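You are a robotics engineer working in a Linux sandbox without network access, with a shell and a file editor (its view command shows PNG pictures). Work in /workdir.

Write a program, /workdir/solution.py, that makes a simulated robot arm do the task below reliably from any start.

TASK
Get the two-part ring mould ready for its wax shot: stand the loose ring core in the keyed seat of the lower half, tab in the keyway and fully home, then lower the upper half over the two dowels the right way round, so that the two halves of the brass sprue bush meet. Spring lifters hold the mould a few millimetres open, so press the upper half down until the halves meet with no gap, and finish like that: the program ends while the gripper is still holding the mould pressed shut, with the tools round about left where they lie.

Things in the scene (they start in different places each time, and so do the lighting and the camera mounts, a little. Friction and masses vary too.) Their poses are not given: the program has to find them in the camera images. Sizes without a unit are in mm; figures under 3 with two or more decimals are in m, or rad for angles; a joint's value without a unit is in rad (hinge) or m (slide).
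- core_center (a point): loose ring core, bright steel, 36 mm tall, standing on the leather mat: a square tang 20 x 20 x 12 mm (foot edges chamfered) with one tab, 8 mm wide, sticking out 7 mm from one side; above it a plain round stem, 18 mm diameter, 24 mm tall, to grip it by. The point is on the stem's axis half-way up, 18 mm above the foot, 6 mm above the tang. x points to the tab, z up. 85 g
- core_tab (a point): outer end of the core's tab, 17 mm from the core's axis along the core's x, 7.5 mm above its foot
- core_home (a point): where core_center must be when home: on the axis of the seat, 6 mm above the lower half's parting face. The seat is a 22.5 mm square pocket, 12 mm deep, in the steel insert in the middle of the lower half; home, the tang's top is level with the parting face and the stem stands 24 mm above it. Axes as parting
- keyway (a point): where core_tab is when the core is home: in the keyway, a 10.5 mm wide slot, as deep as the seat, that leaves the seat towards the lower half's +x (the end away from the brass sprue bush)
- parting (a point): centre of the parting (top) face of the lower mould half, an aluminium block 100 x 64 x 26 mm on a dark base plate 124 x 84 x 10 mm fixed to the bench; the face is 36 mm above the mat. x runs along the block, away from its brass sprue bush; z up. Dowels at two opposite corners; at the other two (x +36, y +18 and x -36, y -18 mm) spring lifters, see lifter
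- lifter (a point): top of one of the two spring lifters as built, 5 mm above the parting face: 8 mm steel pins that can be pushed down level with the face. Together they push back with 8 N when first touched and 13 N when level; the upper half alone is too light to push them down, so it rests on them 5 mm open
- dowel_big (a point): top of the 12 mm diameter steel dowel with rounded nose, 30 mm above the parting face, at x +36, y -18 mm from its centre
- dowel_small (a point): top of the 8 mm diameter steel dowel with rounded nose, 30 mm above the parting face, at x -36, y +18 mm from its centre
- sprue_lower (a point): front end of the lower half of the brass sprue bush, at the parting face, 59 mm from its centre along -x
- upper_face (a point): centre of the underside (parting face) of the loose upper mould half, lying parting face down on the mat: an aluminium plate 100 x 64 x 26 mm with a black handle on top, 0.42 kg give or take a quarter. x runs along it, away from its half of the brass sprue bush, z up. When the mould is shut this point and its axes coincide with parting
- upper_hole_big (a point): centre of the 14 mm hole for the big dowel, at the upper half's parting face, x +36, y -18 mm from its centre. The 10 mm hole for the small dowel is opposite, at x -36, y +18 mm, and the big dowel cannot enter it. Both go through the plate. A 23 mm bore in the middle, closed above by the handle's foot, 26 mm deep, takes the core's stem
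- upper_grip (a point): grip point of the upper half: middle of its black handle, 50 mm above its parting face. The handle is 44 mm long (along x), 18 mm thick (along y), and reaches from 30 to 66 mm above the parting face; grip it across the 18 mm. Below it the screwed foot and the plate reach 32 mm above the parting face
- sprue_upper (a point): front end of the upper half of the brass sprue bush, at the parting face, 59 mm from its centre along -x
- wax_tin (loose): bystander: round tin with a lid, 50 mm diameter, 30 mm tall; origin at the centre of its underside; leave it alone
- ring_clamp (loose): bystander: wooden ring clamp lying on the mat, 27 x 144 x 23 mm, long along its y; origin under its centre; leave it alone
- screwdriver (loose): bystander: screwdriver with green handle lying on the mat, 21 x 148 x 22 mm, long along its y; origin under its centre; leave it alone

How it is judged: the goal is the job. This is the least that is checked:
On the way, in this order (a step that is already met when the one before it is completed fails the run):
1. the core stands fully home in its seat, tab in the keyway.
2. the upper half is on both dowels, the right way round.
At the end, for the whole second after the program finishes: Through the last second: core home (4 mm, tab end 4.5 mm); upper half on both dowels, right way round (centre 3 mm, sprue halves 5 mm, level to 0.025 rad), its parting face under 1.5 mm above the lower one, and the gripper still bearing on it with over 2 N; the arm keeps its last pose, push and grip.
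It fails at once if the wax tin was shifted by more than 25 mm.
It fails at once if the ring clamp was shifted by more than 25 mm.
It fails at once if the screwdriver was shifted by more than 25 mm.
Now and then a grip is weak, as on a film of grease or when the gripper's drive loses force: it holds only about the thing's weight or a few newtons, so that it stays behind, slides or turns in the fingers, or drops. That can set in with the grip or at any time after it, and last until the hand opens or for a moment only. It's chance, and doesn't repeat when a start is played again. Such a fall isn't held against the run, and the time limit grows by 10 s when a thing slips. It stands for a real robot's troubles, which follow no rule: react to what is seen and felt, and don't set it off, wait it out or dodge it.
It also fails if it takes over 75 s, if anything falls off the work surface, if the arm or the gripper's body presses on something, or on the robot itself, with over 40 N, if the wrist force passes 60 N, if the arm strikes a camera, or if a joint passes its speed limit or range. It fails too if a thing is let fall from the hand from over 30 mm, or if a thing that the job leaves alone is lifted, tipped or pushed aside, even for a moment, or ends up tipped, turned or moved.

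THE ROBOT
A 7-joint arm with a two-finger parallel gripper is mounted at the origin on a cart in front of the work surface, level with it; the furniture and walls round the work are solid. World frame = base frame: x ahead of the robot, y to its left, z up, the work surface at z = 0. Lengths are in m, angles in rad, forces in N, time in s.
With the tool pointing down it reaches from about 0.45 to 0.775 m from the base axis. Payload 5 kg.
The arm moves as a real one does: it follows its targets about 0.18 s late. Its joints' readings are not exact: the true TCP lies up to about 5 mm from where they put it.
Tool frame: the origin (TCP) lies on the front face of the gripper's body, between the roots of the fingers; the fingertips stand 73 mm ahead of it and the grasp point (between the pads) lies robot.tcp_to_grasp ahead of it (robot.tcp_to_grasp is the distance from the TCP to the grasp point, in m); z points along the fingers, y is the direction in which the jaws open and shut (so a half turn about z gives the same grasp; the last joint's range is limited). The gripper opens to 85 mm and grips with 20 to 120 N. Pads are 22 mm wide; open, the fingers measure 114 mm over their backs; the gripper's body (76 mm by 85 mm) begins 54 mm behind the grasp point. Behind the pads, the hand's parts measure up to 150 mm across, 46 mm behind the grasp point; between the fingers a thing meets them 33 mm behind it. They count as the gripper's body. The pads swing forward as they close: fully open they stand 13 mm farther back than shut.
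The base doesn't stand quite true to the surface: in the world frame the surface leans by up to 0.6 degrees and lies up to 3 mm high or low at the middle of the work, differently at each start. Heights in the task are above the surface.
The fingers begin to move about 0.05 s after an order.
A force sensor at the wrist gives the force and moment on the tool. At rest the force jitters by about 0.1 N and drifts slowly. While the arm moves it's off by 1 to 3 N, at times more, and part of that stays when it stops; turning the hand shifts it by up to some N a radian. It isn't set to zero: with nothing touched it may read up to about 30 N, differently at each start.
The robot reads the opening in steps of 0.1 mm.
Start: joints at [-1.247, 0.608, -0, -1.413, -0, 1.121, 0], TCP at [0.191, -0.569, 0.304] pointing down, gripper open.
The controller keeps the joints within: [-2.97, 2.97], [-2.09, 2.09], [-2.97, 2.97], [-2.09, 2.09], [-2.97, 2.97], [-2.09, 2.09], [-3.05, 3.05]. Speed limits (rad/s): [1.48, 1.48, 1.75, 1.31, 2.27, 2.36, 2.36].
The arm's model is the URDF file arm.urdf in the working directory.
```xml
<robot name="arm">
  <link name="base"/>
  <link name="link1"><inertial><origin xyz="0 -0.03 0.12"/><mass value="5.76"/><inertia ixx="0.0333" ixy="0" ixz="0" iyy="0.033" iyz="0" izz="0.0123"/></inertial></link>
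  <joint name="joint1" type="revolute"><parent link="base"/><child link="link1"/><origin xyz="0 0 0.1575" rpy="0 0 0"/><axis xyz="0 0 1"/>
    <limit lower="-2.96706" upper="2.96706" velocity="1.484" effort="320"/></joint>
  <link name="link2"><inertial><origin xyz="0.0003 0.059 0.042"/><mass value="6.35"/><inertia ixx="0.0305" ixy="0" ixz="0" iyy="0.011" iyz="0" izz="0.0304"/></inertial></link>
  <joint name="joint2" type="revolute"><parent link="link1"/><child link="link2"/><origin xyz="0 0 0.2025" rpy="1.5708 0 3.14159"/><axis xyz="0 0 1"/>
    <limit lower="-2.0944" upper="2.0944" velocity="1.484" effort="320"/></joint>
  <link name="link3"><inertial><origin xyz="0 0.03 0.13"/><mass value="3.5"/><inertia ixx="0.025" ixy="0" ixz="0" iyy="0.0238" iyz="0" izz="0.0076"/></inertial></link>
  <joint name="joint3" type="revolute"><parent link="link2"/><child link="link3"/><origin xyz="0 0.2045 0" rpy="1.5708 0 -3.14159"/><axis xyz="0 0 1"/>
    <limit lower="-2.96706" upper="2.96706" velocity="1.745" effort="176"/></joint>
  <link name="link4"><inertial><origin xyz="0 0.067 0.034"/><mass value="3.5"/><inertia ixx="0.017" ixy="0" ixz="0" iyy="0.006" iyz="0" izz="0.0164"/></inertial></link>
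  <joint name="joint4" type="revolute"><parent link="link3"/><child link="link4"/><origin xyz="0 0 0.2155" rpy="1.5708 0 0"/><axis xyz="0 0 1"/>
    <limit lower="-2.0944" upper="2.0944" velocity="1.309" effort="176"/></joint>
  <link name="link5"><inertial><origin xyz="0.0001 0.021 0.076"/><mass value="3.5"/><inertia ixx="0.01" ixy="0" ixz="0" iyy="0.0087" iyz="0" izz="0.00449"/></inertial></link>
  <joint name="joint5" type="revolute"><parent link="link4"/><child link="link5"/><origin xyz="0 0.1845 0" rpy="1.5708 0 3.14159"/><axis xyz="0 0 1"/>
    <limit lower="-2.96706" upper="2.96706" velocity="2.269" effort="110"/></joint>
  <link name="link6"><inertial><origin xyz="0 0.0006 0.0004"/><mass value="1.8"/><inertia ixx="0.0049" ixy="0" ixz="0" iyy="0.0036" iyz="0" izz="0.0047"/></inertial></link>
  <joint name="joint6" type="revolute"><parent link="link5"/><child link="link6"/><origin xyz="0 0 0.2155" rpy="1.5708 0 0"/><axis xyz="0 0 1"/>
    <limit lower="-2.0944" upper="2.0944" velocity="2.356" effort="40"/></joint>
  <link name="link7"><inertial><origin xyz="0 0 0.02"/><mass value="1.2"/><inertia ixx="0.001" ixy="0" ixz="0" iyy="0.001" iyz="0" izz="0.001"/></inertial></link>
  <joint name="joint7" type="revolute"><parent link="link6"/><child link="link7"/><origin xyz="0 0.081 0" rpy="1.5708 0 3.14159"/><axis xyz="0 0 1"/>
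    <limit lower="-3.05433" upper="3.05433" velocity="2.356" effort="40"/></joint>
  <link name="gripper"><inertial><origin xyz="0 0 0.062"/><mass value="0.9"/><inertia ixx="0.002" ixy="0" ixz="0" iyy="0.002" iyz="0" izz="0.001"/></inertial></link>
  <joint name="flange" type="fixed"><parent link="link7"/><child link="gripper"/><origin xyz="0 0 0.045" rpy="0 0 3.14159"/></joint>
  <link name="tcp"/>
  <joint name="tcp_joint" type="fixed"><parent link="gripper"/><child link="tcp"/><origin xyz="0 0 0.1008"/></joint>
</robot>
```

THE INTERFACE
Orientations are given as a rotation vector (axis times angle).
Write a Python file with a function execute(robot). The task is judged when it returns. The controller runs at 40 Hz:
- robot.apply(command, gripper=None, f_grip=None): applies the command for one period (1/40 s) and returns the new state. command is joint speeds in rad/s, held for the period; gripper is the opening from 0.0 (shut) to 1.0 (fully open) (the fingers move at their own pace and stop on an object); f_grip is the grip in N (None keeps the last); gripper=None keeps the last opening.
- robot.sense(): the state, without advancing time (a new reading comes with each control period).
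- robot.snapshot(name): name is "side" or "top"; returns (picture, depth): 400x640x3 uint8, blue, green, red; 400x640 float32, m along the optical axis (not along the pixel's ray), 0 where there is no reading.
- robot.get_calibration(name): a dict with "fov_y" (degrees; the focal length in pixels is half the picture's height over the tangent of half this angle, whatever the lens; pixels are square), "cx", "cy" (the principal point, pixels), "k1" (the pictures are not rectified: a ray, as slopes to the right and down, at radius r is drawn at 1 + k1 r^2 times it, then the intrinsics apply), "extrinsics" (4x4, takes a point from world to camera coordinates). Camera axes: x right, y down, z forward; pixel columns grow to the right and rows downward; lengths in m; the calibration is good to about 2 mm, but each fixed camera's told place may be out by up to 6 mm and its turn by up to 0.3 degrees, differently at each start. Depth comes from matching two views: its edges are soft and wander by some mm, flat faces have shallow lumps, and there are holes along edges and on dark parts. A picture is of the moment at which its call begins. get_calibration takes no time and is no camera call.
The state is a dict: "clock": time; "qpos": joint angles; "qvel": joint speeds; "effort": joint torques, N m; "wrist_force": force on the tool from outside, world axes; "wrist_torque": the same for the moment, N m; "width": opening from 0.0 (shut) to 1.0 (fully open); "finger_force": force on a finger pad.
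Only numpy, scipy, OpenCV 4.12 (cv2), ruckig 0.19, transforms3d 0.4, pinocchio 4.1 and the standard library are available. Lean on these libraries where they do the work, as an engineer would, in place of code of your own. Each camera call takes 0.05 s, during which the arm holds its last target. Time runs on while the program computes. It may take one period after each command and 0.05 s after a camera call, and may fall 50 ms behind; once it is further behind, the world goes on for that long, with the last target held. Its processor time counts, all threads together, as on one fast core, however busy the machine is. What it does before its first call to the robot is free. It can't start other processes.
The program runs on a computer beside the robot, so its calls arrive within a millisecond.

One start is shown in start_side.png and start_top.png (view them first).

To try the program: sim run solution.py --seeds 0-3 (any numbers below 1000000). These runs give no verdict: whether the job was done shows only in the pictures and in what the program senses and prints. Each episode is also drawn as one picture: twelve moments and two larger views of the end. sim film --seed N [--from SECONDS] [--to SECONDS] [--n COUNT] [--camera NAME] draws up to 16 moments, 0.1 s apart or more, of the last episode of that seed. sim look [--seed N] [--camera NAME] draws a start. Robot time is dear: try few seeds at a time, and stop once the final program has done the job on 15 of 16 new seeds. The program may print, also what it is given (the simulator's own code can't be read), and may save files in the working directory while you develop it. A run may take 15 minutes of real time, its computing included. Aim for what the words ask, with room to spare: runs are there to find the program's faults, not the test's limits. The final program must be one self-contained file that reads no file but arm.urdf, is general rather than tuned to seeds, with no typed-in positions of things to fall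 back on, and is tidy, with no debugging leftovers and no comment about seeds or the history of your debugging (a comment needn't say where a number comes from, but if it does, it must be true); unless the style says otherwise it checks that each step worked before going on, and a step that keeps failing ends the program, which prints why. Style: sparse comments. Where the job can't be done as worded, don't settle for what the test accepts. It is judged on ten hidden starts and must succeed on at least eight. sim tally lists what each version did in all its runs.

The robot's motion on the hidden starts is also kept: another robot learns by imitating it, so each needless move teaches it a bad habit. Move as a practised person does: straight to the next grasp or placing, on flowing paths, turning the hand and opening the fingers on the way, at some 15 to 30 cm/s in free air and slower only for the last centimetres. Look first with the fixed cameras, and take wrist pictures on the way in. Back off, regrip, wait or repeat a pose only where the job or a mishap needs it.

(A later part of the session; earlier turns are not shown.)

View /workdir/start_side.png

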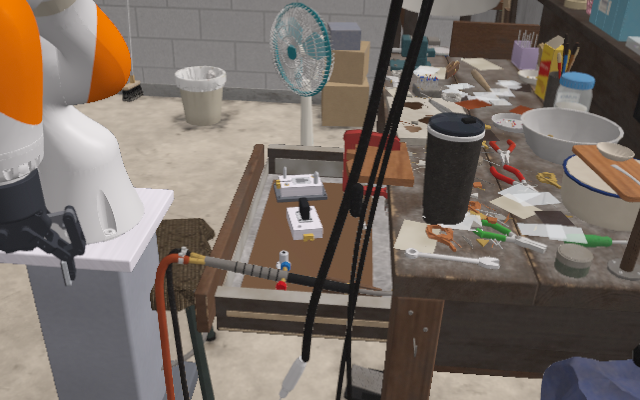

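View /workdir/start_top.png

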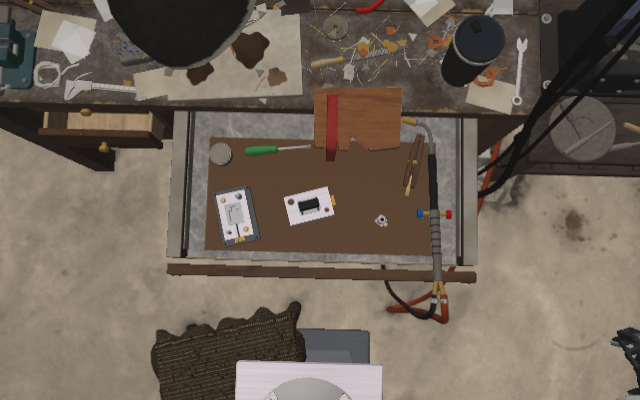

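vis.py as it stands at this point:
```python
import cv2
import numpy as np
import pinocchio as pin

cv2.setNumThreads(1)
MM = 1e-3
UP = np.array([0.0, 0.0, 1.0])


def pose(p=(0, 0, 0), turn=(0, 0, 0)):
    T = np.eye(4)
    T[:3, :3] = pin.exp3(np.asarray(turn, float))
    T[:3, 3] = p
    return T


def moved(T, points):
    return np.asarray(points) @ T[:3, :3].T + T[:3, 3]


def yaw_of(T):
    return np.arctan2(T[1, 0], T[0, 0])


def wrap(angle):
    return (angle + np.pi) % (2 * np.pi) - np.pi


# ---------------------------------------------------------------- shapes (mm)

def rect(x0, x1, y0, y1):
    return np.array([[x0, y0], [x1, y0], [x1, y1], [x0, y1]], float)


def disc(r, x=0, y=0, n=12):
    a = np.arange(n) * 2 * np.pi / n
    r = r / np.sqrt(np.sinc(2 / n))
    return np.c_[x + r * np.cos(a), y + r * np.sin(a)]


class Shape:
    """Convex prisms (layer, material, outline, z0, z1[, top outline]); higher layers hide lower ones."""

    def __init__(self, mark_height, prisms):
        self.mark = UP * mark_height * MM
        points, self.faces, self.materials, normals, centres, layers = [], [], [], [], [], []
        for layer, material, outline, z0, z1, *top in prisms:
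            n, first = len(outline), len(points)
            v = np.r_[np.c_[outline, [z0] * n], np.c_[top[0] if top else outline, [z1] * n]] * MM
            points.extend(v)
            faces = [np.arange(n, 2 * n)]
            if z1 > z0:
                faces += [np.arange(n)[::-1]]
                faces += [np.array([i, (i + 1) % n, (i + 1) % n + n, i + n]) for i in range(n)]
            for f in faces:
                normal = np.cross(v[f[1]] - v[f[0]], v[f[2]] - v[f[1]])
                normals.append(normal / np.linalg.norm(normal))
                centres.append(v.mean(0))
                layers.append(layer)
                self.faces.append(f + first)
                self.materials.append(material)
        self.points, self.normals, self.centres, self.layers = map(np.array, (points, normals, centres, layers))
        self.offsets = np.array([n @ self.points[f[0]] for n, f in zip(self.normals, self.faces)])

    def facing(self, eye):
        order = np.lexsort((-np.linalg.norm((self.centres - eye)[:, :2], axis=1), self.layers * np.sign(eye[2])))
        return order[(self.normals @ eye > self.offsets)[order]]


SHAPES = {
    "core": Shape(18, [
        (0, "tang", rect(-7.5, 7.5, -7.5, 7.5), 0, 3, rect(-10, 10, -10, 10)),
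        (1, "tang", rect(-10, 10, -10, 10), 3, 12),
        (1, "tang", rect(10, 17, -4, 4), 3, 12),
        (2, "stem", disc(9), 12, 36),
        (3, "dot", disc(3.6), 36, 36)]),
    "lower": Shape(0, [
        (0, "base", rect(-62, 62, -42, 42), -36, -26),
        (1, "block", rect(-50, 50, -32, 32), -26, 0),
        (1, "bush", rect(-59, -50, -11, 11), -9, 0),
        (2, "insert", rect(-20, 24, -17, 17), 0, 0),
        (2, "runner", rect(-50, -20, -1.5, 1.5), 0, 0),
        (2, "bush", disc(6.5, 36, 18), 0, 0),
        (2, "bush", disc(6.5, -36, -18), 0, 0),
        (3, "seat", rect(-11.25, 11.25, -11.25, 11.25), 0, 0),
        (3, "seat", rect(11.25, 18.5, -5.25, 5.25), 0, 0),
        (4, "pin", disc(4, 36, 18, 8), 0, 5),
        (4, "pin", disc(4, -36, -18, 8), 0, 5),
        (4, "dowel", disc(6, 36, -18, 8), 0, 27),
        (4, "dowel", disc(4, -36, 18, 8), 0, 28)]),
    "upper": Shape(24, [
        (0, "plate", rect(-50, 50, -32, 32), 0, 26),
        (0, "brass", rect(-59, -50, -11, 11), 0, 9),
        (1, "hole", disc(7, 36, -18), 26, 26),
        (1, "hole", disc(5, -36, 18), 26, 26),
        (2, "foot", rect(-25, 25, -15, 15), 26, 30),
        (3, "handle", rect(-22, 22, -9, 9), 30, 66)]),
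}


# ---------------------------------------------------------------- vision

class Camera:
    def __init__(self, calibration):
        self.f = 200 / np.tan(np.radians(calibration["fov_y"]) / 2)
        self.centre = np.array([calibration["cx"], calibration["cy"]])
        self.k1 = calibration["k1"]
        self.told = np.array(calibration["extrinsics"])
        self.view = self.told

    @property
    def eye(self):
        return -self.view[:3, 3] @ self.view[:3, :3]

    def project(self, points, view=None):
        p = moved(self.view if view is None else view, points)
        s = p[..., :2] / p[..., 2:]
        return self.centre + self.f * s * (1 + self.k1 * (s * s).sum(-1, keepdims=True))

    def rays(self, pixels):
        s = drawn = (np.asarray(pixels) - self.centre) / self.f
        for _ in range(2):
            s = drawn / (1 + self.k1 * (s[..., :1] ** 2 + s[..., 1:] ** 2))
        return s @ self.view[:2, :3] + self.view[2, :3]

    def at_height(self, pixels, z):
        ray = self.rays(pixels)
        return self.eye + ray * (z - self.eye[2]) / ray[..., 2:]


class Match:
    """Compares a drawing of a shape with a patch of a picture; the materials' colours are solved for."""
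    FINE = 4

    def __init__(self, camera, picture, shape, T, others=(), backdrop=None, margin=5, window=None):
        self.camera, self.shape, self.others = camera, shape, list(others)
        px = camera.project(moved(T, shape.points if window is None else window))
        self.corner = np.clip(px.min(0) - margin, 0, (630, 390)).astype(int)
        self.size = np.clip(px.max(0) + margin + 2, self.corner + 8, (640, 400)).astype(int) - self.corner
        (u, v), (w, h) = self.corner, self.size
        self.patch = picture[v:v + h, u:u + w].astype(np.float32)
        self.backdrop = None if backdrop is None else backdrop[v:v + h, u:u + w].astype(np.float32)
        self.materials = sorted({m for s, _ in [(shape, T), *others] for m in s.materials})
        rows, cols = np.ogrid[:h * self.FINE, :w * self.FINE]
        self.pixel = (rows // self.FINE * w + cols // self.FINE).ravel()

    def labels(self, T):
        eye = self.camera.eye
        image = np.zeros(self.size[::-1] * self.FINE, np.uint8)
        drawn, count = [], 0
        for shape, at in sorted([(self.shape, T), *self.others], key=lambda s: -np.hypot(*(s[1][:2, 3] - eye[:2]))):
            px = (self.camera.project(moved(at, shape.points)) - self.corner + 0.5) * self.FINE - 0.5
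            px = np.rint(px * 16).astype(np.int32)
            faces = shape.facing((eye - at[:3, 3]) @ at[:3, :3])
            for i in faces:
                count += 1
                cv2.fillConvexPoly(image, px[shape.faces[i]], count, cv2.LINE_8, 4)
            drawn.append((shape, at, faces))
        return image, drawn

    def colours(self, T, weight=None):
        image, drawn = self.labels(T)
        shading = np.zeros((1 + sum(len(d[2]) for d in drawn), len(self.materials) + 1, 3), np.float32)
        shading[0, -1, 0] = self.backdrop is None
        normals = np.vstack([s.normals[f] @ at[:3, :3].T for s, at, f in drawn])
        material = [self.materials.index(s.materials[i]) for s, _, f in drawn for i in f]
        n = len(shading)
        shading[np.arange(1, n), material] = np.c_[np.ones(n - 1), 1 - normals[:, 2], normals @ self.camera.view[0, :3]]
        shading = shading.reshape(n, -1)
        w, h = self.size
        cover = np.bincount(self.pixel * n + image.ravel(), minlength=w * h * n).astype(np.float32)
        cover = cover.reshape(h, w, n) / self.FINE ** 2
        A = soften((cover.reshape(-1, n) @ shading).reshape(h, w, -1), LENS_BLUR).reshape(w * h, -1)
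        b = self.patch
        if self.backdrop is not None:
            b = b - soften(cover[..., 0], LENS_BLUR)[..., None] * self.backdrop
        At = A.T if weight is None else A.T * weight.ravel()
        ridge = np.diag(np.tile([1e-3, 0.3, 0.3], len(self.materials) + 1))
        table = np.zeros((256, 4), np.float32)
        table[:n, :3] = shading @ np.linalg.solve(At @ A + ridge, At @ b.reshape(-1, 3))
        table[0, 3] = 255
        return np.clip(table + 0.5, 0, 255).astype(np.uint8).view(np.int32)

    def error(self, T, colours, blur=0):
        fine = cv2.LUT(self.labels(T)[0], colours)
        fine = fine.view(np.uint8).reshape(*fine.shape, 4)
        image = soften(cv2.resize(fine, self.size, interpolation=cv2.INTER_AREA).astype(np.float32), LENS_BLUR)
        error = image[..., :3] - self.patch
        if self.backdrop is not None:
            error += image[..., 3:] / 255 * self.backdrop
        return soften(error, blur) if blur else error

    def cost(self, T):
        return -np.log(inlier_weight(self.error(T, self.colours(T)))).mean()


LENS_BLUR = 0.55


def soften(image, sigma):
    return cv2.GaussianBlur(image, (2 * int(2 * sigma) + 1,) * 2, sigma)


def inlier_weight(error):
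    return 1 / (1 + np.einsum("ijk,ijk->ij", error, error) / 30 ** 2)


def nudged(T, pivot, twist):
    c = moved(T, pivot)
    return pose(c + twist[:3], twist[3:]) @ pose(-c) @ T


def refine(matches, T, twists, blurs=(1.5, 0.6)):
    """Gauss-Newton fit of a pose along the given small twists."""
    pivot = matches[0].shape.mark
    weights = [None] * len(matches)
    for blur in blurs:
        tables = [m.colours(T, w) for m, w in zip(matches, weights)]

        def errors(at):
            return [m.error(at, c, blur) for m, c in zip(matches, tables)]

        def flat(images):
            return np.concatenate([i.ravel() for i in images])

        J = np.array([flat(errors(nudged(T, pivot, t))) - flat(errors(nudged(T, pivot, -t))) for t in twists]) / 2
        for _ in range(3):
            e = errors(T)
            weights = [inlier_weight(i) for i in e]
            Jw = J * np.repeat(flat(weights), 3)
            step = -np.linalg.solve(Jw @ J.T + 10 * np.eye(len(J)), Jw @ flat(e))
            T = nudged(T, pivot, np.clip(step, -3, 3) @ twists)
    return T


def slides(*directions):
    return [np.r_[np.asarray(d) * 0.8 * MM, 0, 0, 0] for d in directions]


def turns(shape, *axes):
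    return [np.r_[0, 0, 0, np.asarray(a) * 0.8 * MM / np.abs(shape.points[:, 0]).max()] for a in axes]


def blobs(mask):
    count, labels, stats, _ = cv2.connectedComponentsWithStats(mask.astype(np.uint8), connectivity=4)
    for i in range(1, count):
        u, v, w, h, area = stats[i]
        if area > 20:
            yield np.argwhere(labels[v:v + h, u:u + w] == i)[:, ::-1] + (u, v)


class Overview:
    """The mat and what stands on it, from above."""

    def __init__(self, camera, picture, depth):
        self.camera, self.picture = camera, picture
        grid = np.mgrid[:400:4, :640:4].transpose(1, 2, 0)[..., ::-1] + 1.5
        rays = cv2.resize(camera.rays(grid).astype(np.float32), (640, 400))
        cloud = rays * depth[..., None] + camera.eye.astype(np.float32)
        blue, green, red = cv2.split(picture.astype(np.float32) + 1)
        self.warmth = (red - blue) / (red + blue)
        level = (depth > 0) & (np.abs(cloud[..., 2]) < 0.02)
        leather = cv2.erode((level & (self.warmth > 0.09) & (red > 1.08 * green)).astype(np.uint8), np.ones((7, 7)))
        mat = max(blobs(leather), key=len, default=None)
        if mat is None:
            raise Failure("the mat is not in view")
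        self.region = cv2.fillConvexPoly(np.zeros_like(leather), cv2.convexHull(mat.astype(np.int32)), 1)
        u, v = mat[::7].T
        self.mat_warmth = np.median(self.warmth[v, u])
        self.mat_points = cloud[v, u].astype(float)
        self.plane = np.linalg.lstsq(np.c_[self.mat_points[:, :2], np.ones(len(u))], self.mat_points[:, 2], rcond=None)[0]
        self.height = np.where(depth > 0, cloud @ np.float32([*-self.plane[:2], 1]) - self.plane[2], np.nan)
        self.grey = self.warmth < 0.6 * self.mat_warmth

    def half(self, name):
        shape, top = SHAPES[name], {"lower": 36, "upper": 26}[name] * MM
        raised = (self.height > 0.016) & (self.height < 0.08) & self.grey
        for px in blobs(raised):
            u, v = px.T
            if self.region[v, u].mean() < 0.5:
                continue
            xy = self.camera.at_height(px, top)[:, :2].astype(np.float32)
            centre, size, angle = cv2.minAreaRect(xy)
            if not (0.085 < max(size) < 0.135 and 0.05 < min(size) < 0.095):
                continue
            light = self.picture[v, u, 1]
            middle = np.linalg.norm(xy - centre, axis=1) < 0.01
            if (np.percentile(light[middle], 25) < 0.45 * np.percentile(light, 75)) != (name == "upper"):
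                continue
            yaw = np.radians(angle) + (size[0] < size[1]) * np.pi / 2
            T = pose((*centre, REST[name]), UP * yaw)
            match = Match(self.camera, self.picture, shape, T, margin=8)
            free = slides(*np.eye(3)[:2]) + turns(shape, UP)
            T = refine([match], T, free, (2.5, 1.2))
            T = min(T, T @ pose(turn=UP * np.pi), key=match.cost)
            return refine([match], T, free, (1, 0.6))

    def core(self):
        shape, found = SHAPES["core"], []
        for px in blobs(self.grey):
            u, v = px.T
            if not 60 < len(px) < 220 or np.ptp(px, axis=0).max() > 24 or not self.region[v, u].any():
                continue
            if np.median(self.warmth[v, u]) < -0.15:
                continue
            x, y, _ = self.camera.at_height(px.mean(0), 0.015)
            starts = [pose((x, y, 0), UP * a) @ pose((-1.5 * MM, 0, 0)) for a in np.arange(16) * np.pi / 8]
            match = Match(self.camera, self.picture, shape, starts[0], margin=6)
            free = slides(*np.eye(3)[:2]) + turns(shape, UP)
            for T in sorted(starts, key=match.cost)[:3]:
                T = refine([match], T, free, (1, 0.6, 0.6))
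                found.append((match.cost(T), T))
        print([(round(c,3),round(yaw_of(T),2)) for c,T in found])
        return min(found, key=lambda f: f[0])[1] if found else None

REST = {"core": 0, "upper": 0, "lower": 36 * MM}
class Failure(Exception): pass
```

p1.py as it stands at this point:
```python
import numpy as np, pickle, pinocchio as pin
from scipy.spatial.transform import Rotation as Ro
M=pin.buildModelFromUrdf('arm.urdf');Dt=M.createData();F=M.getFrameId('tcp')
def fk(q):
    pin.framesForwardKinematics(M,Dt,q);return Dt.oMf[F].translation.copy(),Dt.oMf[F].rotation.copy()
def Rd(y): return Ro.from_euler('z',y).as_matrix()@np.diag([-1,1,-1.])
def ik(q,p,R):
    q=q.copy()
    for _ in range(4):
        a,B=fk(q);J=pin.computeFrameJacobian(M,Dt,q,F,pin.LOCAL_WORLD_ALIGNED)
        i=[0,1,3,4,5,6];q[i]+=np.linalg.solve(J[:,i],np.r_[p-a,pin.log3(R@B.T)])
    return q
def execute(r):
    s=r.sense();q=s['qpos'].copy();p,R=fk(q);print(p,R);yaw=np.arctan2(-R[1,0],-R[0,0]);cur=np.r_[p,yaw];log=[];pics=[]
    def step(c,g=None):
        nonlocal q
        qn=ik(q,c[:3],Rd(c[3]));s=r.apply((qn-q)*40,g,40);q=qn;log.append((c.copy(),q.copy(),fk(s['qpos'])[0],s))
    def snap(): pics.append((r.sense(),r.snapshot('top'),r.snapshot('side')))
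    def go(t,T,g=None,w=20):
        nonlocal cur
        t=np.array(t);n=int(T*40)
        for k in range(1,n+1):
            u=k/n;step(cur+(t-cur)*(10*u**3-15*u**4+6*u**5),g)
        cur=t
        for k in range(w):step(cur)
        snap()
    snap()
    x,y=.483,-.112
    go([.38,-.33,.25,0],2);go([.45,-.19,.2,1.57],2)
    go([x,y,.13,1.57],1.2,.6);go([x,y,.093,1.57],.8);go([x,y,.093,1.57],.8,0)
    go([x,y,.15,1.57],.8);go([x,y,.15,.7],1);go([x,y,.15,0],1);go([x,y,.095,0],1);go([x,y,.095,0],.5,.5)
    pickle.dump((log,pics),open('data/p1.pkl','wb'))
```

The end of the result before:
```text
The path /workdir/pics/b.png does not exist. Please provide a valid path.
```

```bash
cd /workdir; python3 - <<'E'
from vis import *
import pickle
R=[]
for i in range(12):
    d=pickle.load(open(f'data/s{i}.pkl','rb'));o=Overview(Camera(d['top_cal']),*d['top'][0])
    print(i,o.mat_warmth,o.plane)
    R.append(np.dstack([o.grey*255,o.region*100,((o.height>.016)&(o.height<.08))*255]).astype('u1')[85:295,170:490])
cv2.imwrite('pics/a.png',np.vstack([np.hstack(R[i:i+4]) for i in (0,4,8)]))
E
```

View /workdir/pics/a.png

```text
0 0.22891566 [-0.00677718  0.00552473  0.01269335]
1 0.26666668 [-0.00576422  0.00194249  0.00461418]
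2 0.25925925 [-0.00438119  0.00527626  0.01406974]
3 0.1897436 [ 0.01029071  0.00121406 -0.00220204]
4 0.24719101 [-0.01012281  0.00111238  0.00603677]
5 0.23958333 [ 0.00411017  0.00935051 -0.00206821]
6 0.18085106 [-0.01053155 -0.00575695  0.00980678]
7 0.23243243 [0.004204   0.00837411 0.00364932]
8 0.24468085 [-0.00053222 -0.00593513  0.00286901]
9 0.21052632 [-0.01177451 -0.00409031  0.01596452]
10 0.21276596 [-0.01071485  0.0034301   0.00851584]
11 0.2753623 [ 0.00059827 -0.00802669  0.00356943]
```

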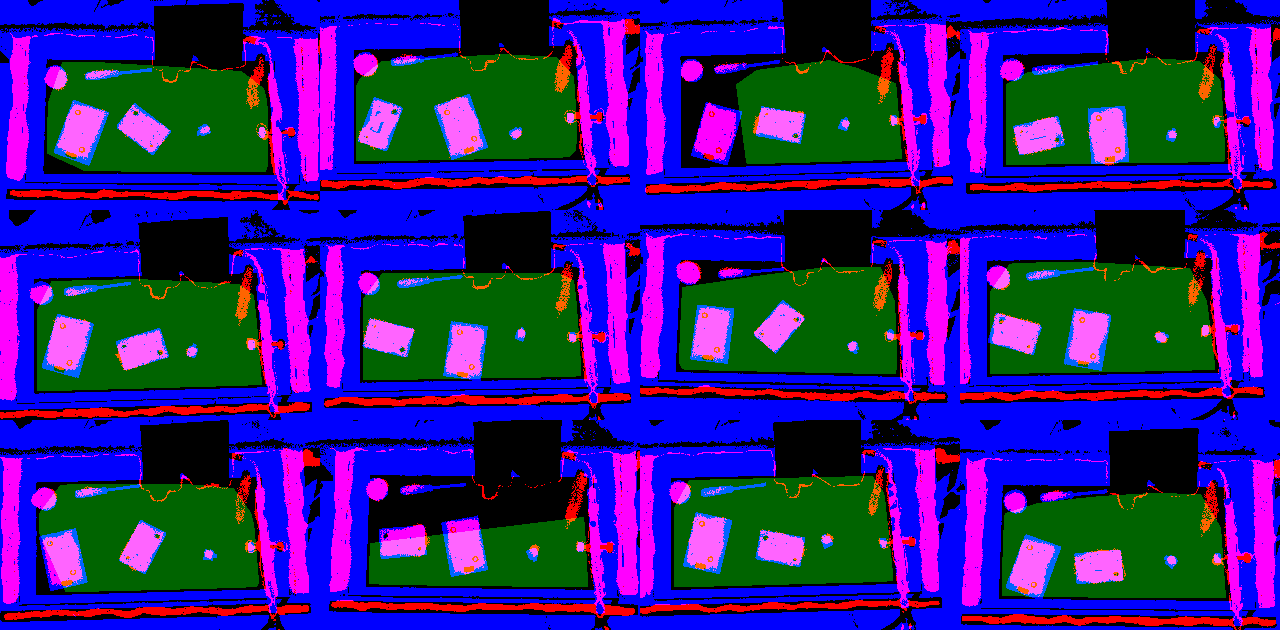

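```bash
cd /workdir; python3 - <<'E'
s=open('vis.py').read()
a=s.index("        level = (depth");b=s.index("        self.height = ")
s=s[:a]+'''        level = (depth > 0) & (np.abs(cloud[..., 2]) < 0.035)
        leather = (level & (self.warmth > 0.09) & (red > 1.08 * green)).astype(np.uint8)
        mat = max(blobs(cv2.erode(leather, None)), key=len, default=None)
        if mat is None:
            raise Failure("the mat is not in view")
        self.region = cv2.fillConvexPoly(np.zeros_like(leather), cv2.convexHull(mat.astype(np.int32)), 1)
        v, u = np.argwhere(cv2.erode(leather & self.region, np.ones((9, 9))))[::7].T
        self.mat_warmth = np.median(self.warmth[v, u])
        points = cloud[v, u].astype(float)
        points = points[np.abs(points[:, 2] - np.median(points[:, 2])) < 7 * MM]
        self.plane = np.linalg.lstsq(np.c_[points[:, :2], np.ones(len(points))], points[:, 2], rcond=None)[0]
'''+s[b:]
s=s.replace("        cloud = rays","        depth = cv2.medianBlur(depth, 3)\n        cloud = rays")
open('vis.py','w').write(s)
E
OPENBLAS_NUM_THREADS=1 python3 t1.py
```

View /workdir/pics/a.png

View /workdir/pics/b.png

```text
[(0.093, 2.02), (0.092, 2.02), (0.09, 2.02)]
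0 lower [485.43 158.96  36.  ] -19.7 side [-5.73 -6.09] 1.51 0.11 0.77
0 upper [491.63  22.09   0.  ] 52.4 side [-6.11 -5.09] 0.84 0.11 0.25
0 core [ 491.09 -110.51    0.  ] 115.7 side [-5.3  -5.36] -5.02 0.08 0.23
time [0.02 0.05 0.02 0.22]
[(0.104, -0.81), (0.086, -1.05), (0.147, 3.13)]
1 lower [463.88  12.03  36.  ] 18.0 side [6.64 4.67] -0.84 0.18 0.57
1 upper [471.79 185.62   0.  ] -20.9 side [7.82 3.68] 0.24 0.13 0.63
1 core [ 447.64 -106.19    0.  ] -60.1 side [6.08 5.  ] 8.73 0.09 0.34
time [0.02 0.06 0.03 0.15]
[(0.09, -0.37), (0.182, -2.32), (0.178, -2.77)]
2 lower [471.   160.99  36.  ] -16.4 side [-3.78 -5.9 ] 1.43 0.19 0.8
2 upper [484.28  16.95   0.  ] -102.1 side [-3.01 -4.78] 0.82 0.13 0.23
2 core [ 481.28 -122.78    0.  ] -21.3 side [-3.55 -4.99] 5.46 0.09 0.49
time [0.01 0.04 0.02 0.2 ]
[(0.079, -0.4), (0.125, -0.05), (0.138, 0.76)]
3 lower [458.59   0.15  36.  ] 3.3 side [3.27 2.42] 3.71 0.21 0.78
3 upper [457.99 151.92   0.  ] -77.8 side [4.07 1.94] -0.51 0.14 0.57
3 core [ 454.53 -138.3     0.  ] -22.8 side [3.88 2.53] 2.28 0.08 0.52
time [0.01 0.05 0.03 0.16]
[(0.04, -0.39), (0.073, -0.13), (0.084, -2.66)]
4 lower [489.57 169.37  36.  ] -17.2 side [ 0.31 -0.47] -0.77 0.07 0.55
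4 upper [475.35   7.59   0.  ] -74.9 side [1.14 0.12] 0.13 0.1 0.23
4 core [ 467.59 -100.96    0.  ] -22.1 side [1.59 0.53] 1.48 0.04 0.18
time [0.01 0.04 0.02 0.19]
[(0.042, -0.35), (0.07, -2.71), (0.067, -2.37)]
5 lower [457.02   3.64  36.  ] -9.1 side [-2.52 -3.95] 0.6 0.15 0.6
5 upper [488.04 174.14   0.  ] -104.5 side [-3.71 -6.  ] 1.72 0.16 0.55
5 core [ 489.53 -118.79    0.  ] -19.8 side [-2.46 -2.49] -1.36 0.04 0.37
time [0.01 0.05 0.03 0.18]
[(0.031, -2.71), (0.071, -3.12), (0.065, -2.39)]
6 lower [476.03 159.72  36.  ] -4.9 side [ 5.76 -6.35] -2.9 0.06 0.95
6 upper [494.58  11.4    0.  ] -38.8 side [ 6.33 -8.78] -1.42 0.05 0.21
6 core [ 455.62 -153.78    0.  ] -155.3 side [ 4.94 -7.92] 6.53 0.03 0.73
time [0.01 0.04 0.02 0.19]
[(0.046, -1.38), (0.046, -1.36), (0.076, 0.4)]
7 lower [466.28  19.34  36.  ] -10.8 side [-2.46 -6.1 ] 0.09 0.09 0.5
7 upper [478.73 176.31   0.  ] 73.8 side [-2.71 -7.26] 1.01 0.14 0.49
7 core [ 468.6  -139.51    0.  ] -79.1 side [-3.11 -4.15] 5.22 0.05 0.56
time [0.01 0.05 0.03 0.17]
[(0.069, -1.73), (0.066, -1.68), (0.141, -2.75)]
8 lower [468.24 176.13  36.  ] 11.4 side [ 1.48 -1.48] -0.49 0.19 0.57
8 upper [489.66   0.04   0.  ] -29.2 side [ 1.88 -1.74] -0.55 0.11 0.21
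8 core [ 469.18 -145.73    0.  ] -96.5 side [ 1.11 -1.01] -0.92 0.08 0.46
time [0.01 0.04 0.02 0.18]
[(0.044, -2.75), (0.09, 3.13), (0.086, -2.35)]
9 lower [490.09  23.94  36.  ] 11.1 side [-11.95  -1.88] -0.01 0.07 0.55
9 upper [496.6  160.58   0.  ] 95.8 side [-12.68  -2.47] -0.01 0.11 0.46
9 core [ 473.86 -126.77    0.  ] -157.7 side [-10.92  -0.64] -16.87 0.04 0.43
time [0.01 0.05 0.03 0.17]
[(0.091, 0.42), (0.174, 0.8), (0.183, 1.59)]
10 lower [494.28 158.81  36.  ] -14.4 side [ -1.36 -10.02] -1.92 0.09 0.63
10 upper [475.97  -3.1    0.  ] 78.3 side [-1.77 -9.59] 0.32 0.14 0.17
10 core [ 488.33 -107.08    0.  ] 24.2 side [-1.29 -8.88] 1.84 0.09 0.2
time [0.01 0.04 0.02 0.18]
[(0.14, 0.8), (0.108, 0.89), (0.22, -2.86)]
11 lower [451.74 163.85  36.  ] -18.8 side [ 7.57 -3.33] 1.33 0.39 0.8
11 upper [452.79  21.68   0.  ] -84.7 side [ 7.88 -3.35] -1.19 0.15 0.18
11 core [ 466.82 -135.22    0.  ] 50.9 side [ 8.24 -2.85] 13.86 0.1 0.34
time [0.01 0.06 0.03 0.18]
```

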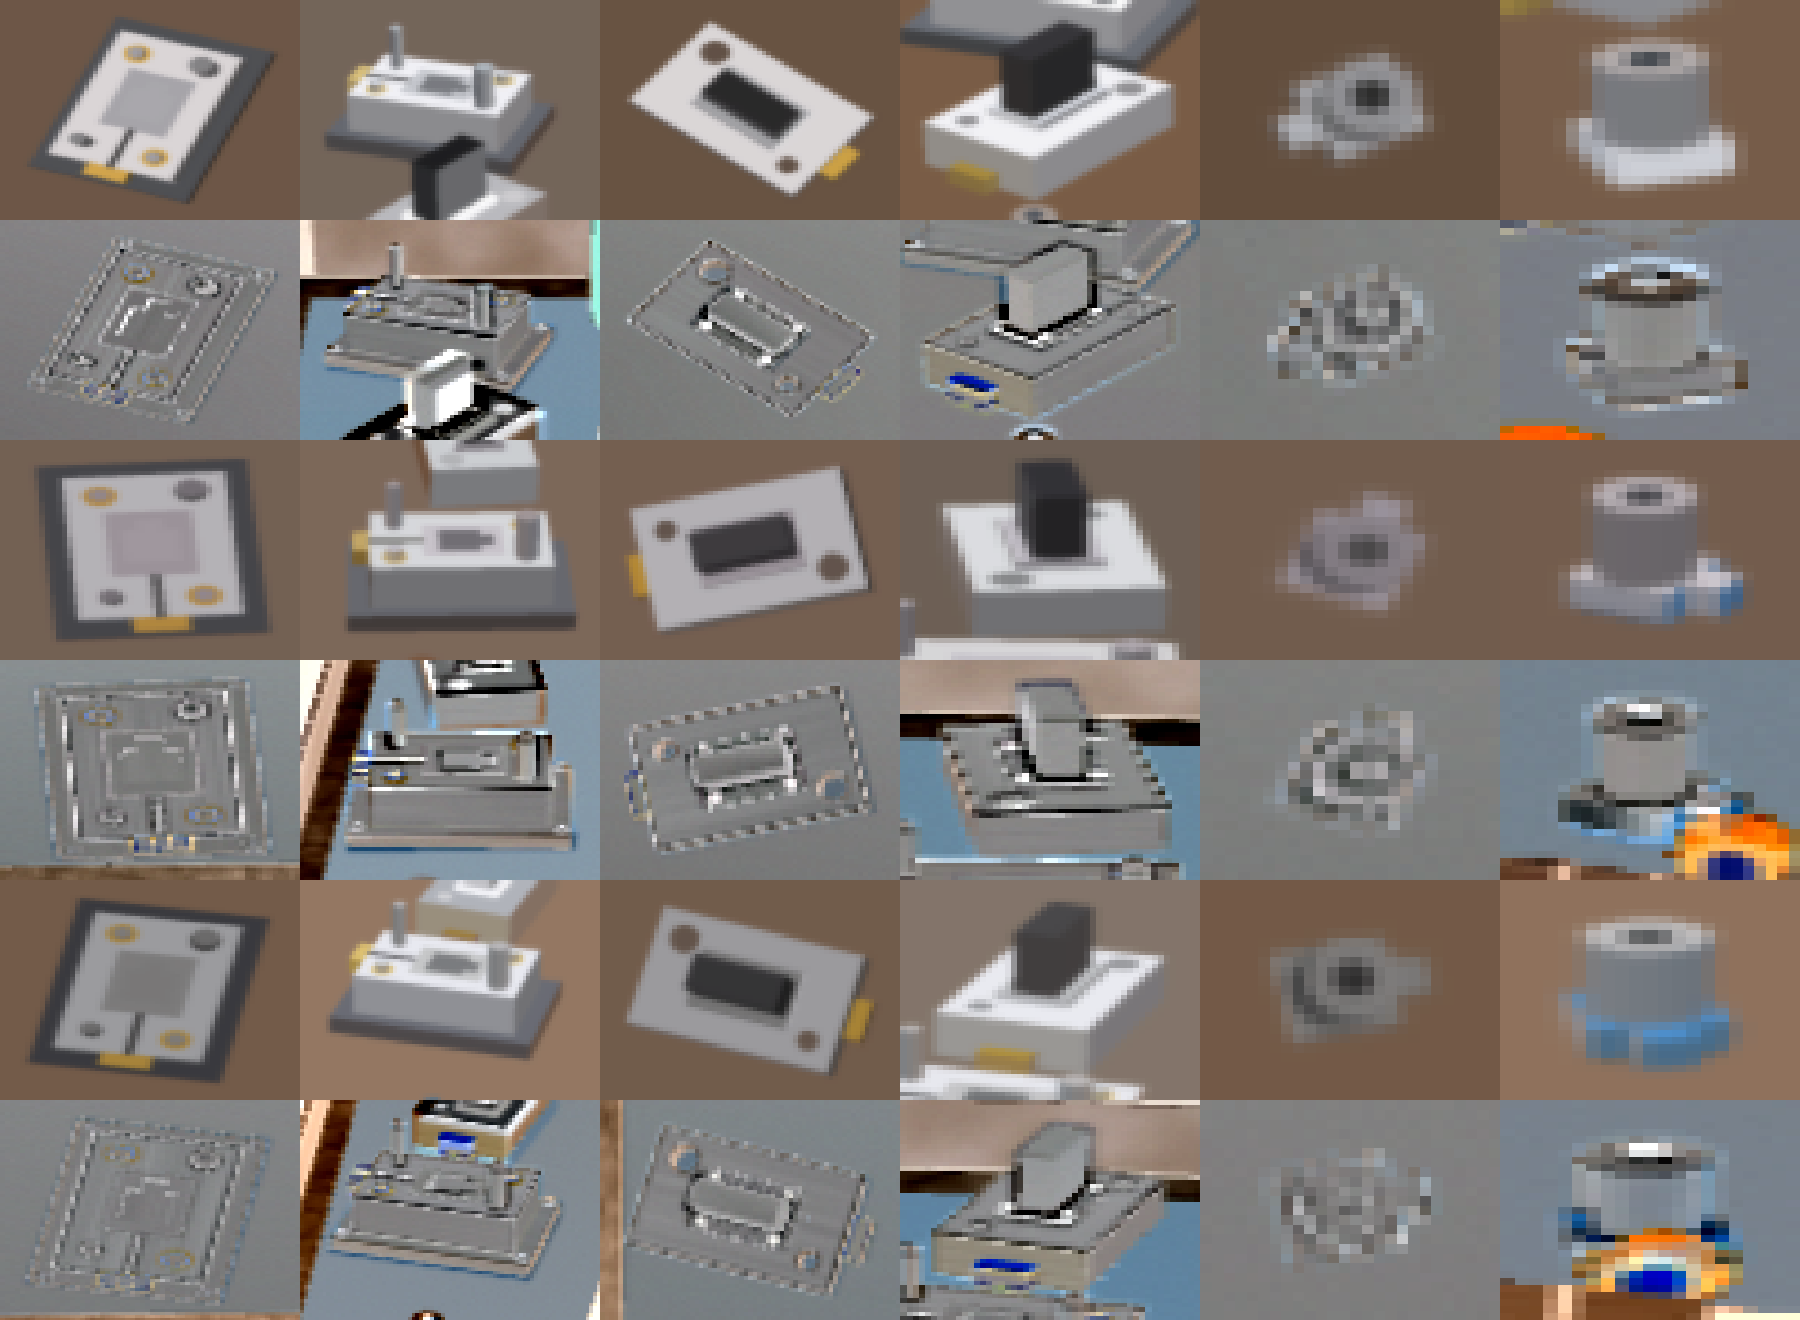

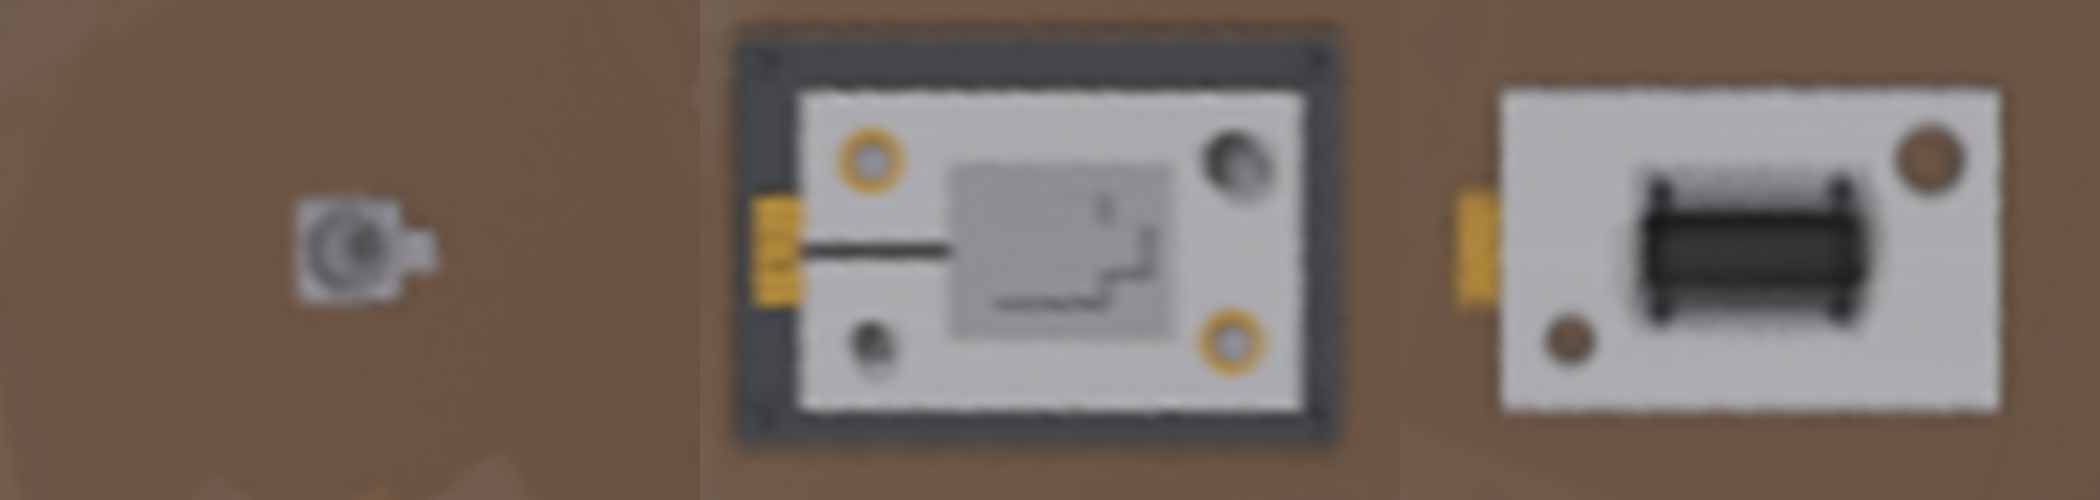

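```bash
cd /workdir; python3 - <<'E'
s=open('vis.py').read()
s=s.replace('''    FINE = 4

''','''
''').replace("self.FINE","self.fine")
s=s.replace("        rows, cols = np.ogrid","        self.fine = 8 if w * h < 1200 else 4\n        rows, cols = np.ogrid")
s=s.replace('''    def colours(self''','''    def guess_backdrop(self, T):
        """Continues the surroundings in behind the shapes."""
        covered = cv2.resize(np.sign(self.labels(T)[0]) * 255, self.size, interpolation=cv2.INTER_AREA)
        covered = cv2.dilate(covered, None) > 0
        nearest = distance_transform_edt(covered, (2, 1), return_distances=False, return_indices=True)
        self.backdrop = self.patch[tuple(nearest)]

    def colours(self''')
s=s.replace("import pinocchio as pin\n","import pinocchio as pin\nfrom scipy.ndimage import distance_transform_edt\n")
s=s.replace("rect(-20, 24, -17, 17)","rect(-20.3, 24.3, -17.3, 17.3)").replace("rect(-25, 25, -15, 15), 26, 30),","rect(-22, 22, -15, 15), 26, 30),\n        *[(3, \"screw\", disc(2.6, x, y, 6), 30, 32) for x in (-18, 18) for y in (-12, 12)],")
s=s.replace('(3, "handle", rect(-22, 22, -9, 9), 30, 66)','(3, "handle", rect(-22, 22, -9, 9), 30, 62),\n        (4, "handle", rect(-22, 22, -9, 9), 62, 66, rect(-22, 22, -4, 4))')
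s=s.replace("        print([(round(c,3),round(yaw_of(T),2)) for c,T in found])\n","")
open('vis.py','w').write(s)
E
cat > t2.py <<'E'
import vis
from vis import *
import pickle
from scipy.optimize import minimize
np.set_printoptions(precision=2,suppress=True,linewidth=200,legacy='1.25')
def core(p):
    return Shape(18,[(0,"tang",rect(-p[0],p[0],-p[0],p[0]),0,p[1],rect(-10,10,-10,10)),(1,"tang",rect(-p[8],p[8],-p[8],p[8]),p[1],12),(1,"tang",rect(10,p[9],-p[10],p[10]),p[2],12),
     (2,"stem",disc(p[3]),12,p[4]),(3,"crown",disc(p[3]),p[4],36,disc(p[5])),(4,"dot",disc(p[6]),p[11],p[11])])
p=np.array([7.5,3,3,9,35,8,3.6,.55,10,17,4,36.])
items=[]
for i in range(12):
    d=pickle.load(open(f'data/s{i}.pkl','rb'));top,side=Camera(d['top_cal']),Camera(d['side_cal'])
    o=Overview(top,*d['top'][0]);T=o.core();items.append([top,o.picture,T,i])
    sh={0:(-5.3,-5.4),1:(6,5),4:(1.6,.5),5:(-2.5,-2.5),10:(-1.3,-8.9),2:(-3.5,-5)}
    if i in sh: items.append([side,d['side'][0][0],pose(np.array(sh[i])@side.view[:2,:3]*MM)@T,i])
    I=d['side'][0][0].astype(int);m=(I[...,2]>1.9*I[...,1])&(I[...,2]>60)&(abs(I[...,1]-I[...,0])<12);m[:110]=0;m[210:]=0;m[:,:320]=0;m[:,400:]=0
    px=max(blobs(m),key=len);out=[]
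    for v in (px[:,1].min()+8,px[:,1].max()-3):
        r=side.rays([px[px[:,1]==v,0].min(),v]);out.append((side.eye+r*(-.035-side.eye[1])/r[1])*1e3)
    print('clamp',out)
def cost(p):
    vis.LENS_BLUR=p[7];s=core(p);return sum(Match(c,I,s,T,margin=2,window=SHAPES['core'].points).cost(T) for c,I,T,_ in items)
for it in range(5):
    s=core(p);vis.LENS_BLUR=p[7]
    for k in items:
        m=Match(k[0],k[1],s,k[2],margin=3);k[2]=refine([m],k[2],slides(*k[0].view[:2,:3])+turns(s,UP),(.6,.6))
    print(p,cost(p),np.degrees([yaw_of(k[2]) for k in items]))
    for j in range(len(p)):
        st=(.03 if j==7 else .15)*np.eye(len(p))[j];p=min([p+a*st for a in(0,-3,-1,1,3)],key=cost)
vis.LENS_BLUR=p[7]
import p1
log,pics=pickle.load(open('data/p1.pkl','rb'));side=Camera(pickle.load(open('data/s0.pkl','rb'))['side_cal'])
def hand(p): return Shape(160,[(0,'knuckle',rect(-p[0],p[0],-p[1],p[1]),70,p[2]),(1,'body',disc(p[3],n=20),100,170),(2,'rim',disc(p[3],n=20),170,170),(3,'flange',disc(p[4],n=20),170,p[5],disc(p[6],n=20)),(4,'flange',disc(p[6],n=20),p[5],230,disc(p[7],n=20))])
W=np.array([[x,y,z] for x,y in disc(38) for z in (160,162)])*MM
p=np.array([14,64,100,37.5,34,195,45,52.]);items=[]
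for s,_,(I,Z) in pics[2:]:
    a,R=p1.fk(s['qpos']);H=np.eye(4);H[:3,:3]=R;H[:3,3]=a;H=H@pose((0,0,.073),(np.pi,0,0));items.append([I,H,H])
def cost(p):
    s=hand(p);return sum(Match(side,I,s,T,backdrop=pics[0][2][0],margin=4,window=W).cost(T) for I,H,T in items)
for it in range(6):
    s=hand(p);row=[]
    for k in items:
        m=Match(side,k[0],s,k[2],backdrop=pics[0][2][0],margin=4,window=W);k[2]=refine([m],k[2],slides(*side.view[:2,:3]),(2,.6))
        e=m.error(k[2],m.colours(k[2]));row.append(np.vstack([cv2.resize(np.clip(x,0,255).astype('u1'),(200,150),interpolation=0) for x in (m.patch,m.patch+e,128+2*e)]))
    print(p,cost(p),'\n',np.array([side.view[:2,:3]@(T-H)[:3,3]*1e3 for _,H,T in items]).T)
    for j in range(len(p)):
        st=.4*np.eye(len(p))[j];p=min([p+a*st for a in(0,-6,-1,1,6)],key=cost)
cv2.imwrite('pics/a.png',np.hstack(row))
E
OPENBLAS_NUM_THREADS=1 python3 t2.py
```

View /workdir/pics/a.png

```text
clamp [array([573.13, -35.  , 247.14]), array([575.84, -35.  , 129.85])]
clamp [array([577.69, -35.  , 238.86]), array([583.  , -35.  , 121.77])]
clamp [array([573.85, -35.  , 248.91]), array([578.79, -35.  , 130.31])]
clamp [array([572.91, -35.  , 236.76]), array([579.69, -35.  , 119.83])]
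clamp [array([576.84, -35.  , 245.05]), array([576.95, -35.  , 130.02])]
clamp [array([571.34, -35.  , 247.83]), array([574.12, -35.  , 132.31])]
clamp [array([580.15, -35.  , 250.81]), array([583.05, -35.  , 133.41])]
clamp [array([572.02, -35.  , 235.27]), array([575.1 , -35.  , 132.53])]
clamp [array([579.6 , -35.  , 244.94]), array([577.51, -35.  , 195.04])]
clamp [array([570.29, -35.  , 243.03]), array([571.22, -35.  , 210.21])]
clamp [array([573.83, -35.  , 251.36]), array([577.21, -35.  , 133.58])]
clamp [array([571.81, -35.  , 247.63]), array([575.03, -35.  , 129.56])]
[ 7.5   3.    3.    9.   35.    8.    3.6   0.55 10.   17.    4.   36.  ] 3.2621253 [ 115.88  114.57  -51.04  -58.62  -20.65  -20.53  -22.46  -22.35  -23.61  -20.33  -19.7  -153.83  -77.87  -96.57 -156.89   23.66   26.95   51.3 ]
[ 7.05  3.15  3.45  8.55 34.55  7.55  3.45  0.52  9.85 16.85  3.55 36.  ] 2.93512 [ 116.18  114.21  -54.7   -49.95  -20.6   -19.62  -21.98  -22.07  -23.08  -16.89  -20.73 -154.45  -78.36  -97.24 -157.4    23.56   27.36   51.63]
[ 7.5   3.3   3.6   8.55 34.1   7.7   3.45  0.52  9.85 16.85  3.55 36.15] 2.9302344 [ 116.17  112.89  -58.53  -49.24  -20.59  -20.31  -21.75  -22.16  -22.96  -18.16  -20.31 -155.38  -78.45  -97.57 -157.26   23.55   31.78   51.87]
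[ 7.05  3.3   4.05  8.55 33.95  7.7   3.45  0.52  9.7  16.85  3.55 36.15] 2.8763285 [ 116.27  113.25  -54.23  -50.67  -20.38  -20.16  -21.84  -22.07  -21.55  -20.43  -19.54 -156.26  -78.78  -99.36 -156.97   23.99   32.76   52.14]
[ 6.6   3.15  4.2   8.55 33.95  7.7   3.45  0.52  9.7  16.85  3.55 36.  ] 2.8795946 [ 116.16  113.44  -54.14  -51.08  -20.39  -20.43  -21.81  -22.01  -22.64  -20.71  -19.73 -156.54  -78.69  -99.45 -157.52   24.25   35.22   52.38]
[ 14.   64.  100.   37.5  34.  195.   45.   52. ] 2.2906914 
 [[ 0.19 -0.26 -1.36 -1.35 -0.23 -0.13 -0.28 -1.29 -1.31]
 [-2.79 -1.79 -2.01 -2.02 -2.63 -2.4  -2.6  -2.06 -2.03]]
[ 14.   64.  100.   37.1  31.6 192.6  47.4  54.4] 1.1586306 
 [[ 0.43 -0.17 -1.06 -1.03 -0.17 -0.02 -0.1  -1.   -1.01]
 [-3.64 -2.2  -3.02 -3.01 -3.47 -3.26 -3.4  -3.05 -3.05]]
[ 14.   64.  100.   36.7  29.2 190.2  49.8  56.8] 0.5515173 
 [[ 0.55 -0.14 -0.72 -0.74  0.01  0.02  0.01 -0.77 -0.76]
 [-3.51 -2.66 -3.24 -3.3  -3.57 -3.39 -3.5  -3.2  -3.23]]
[ 14.   64.  100.   36.7  28.8 187.8  49.4  56.4] 0.48925143 
 [[ 0.61 -0.21 -0.73 -0.73 -0.09 -0.03 -0.03 -0.75 -0.76]
 [-3.42 -3.11 -3.39 -3.49 -3.63 -3.45 -3.56 -3.36 -3.38]]
[ 14.   64.  100.   36.7  28.8 187.8  49.   54. ] 0.484298 
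 [[ 0.62 -0.2  -0.75 -0.73 -0.09  0.01 -0.05 -0.75 -0.76]
 [-3.35 -3.33 -3.45 -3.59 -3.63 -3.48 -3.61 -3.42 -3.48]]
[ 14.   64.  100.   36.7  29.2 187.4  48.6  54. ] 0.47358838 
 [[ 0.61 -0.15 -0.75 -0.75 -0.1   0.01 -0.07 -0.77 -0.78]
 [-3.4  -3.5  -3.56 -3.69 -3.67 -3.54 -3.65 -3.51 -3.57]]
```

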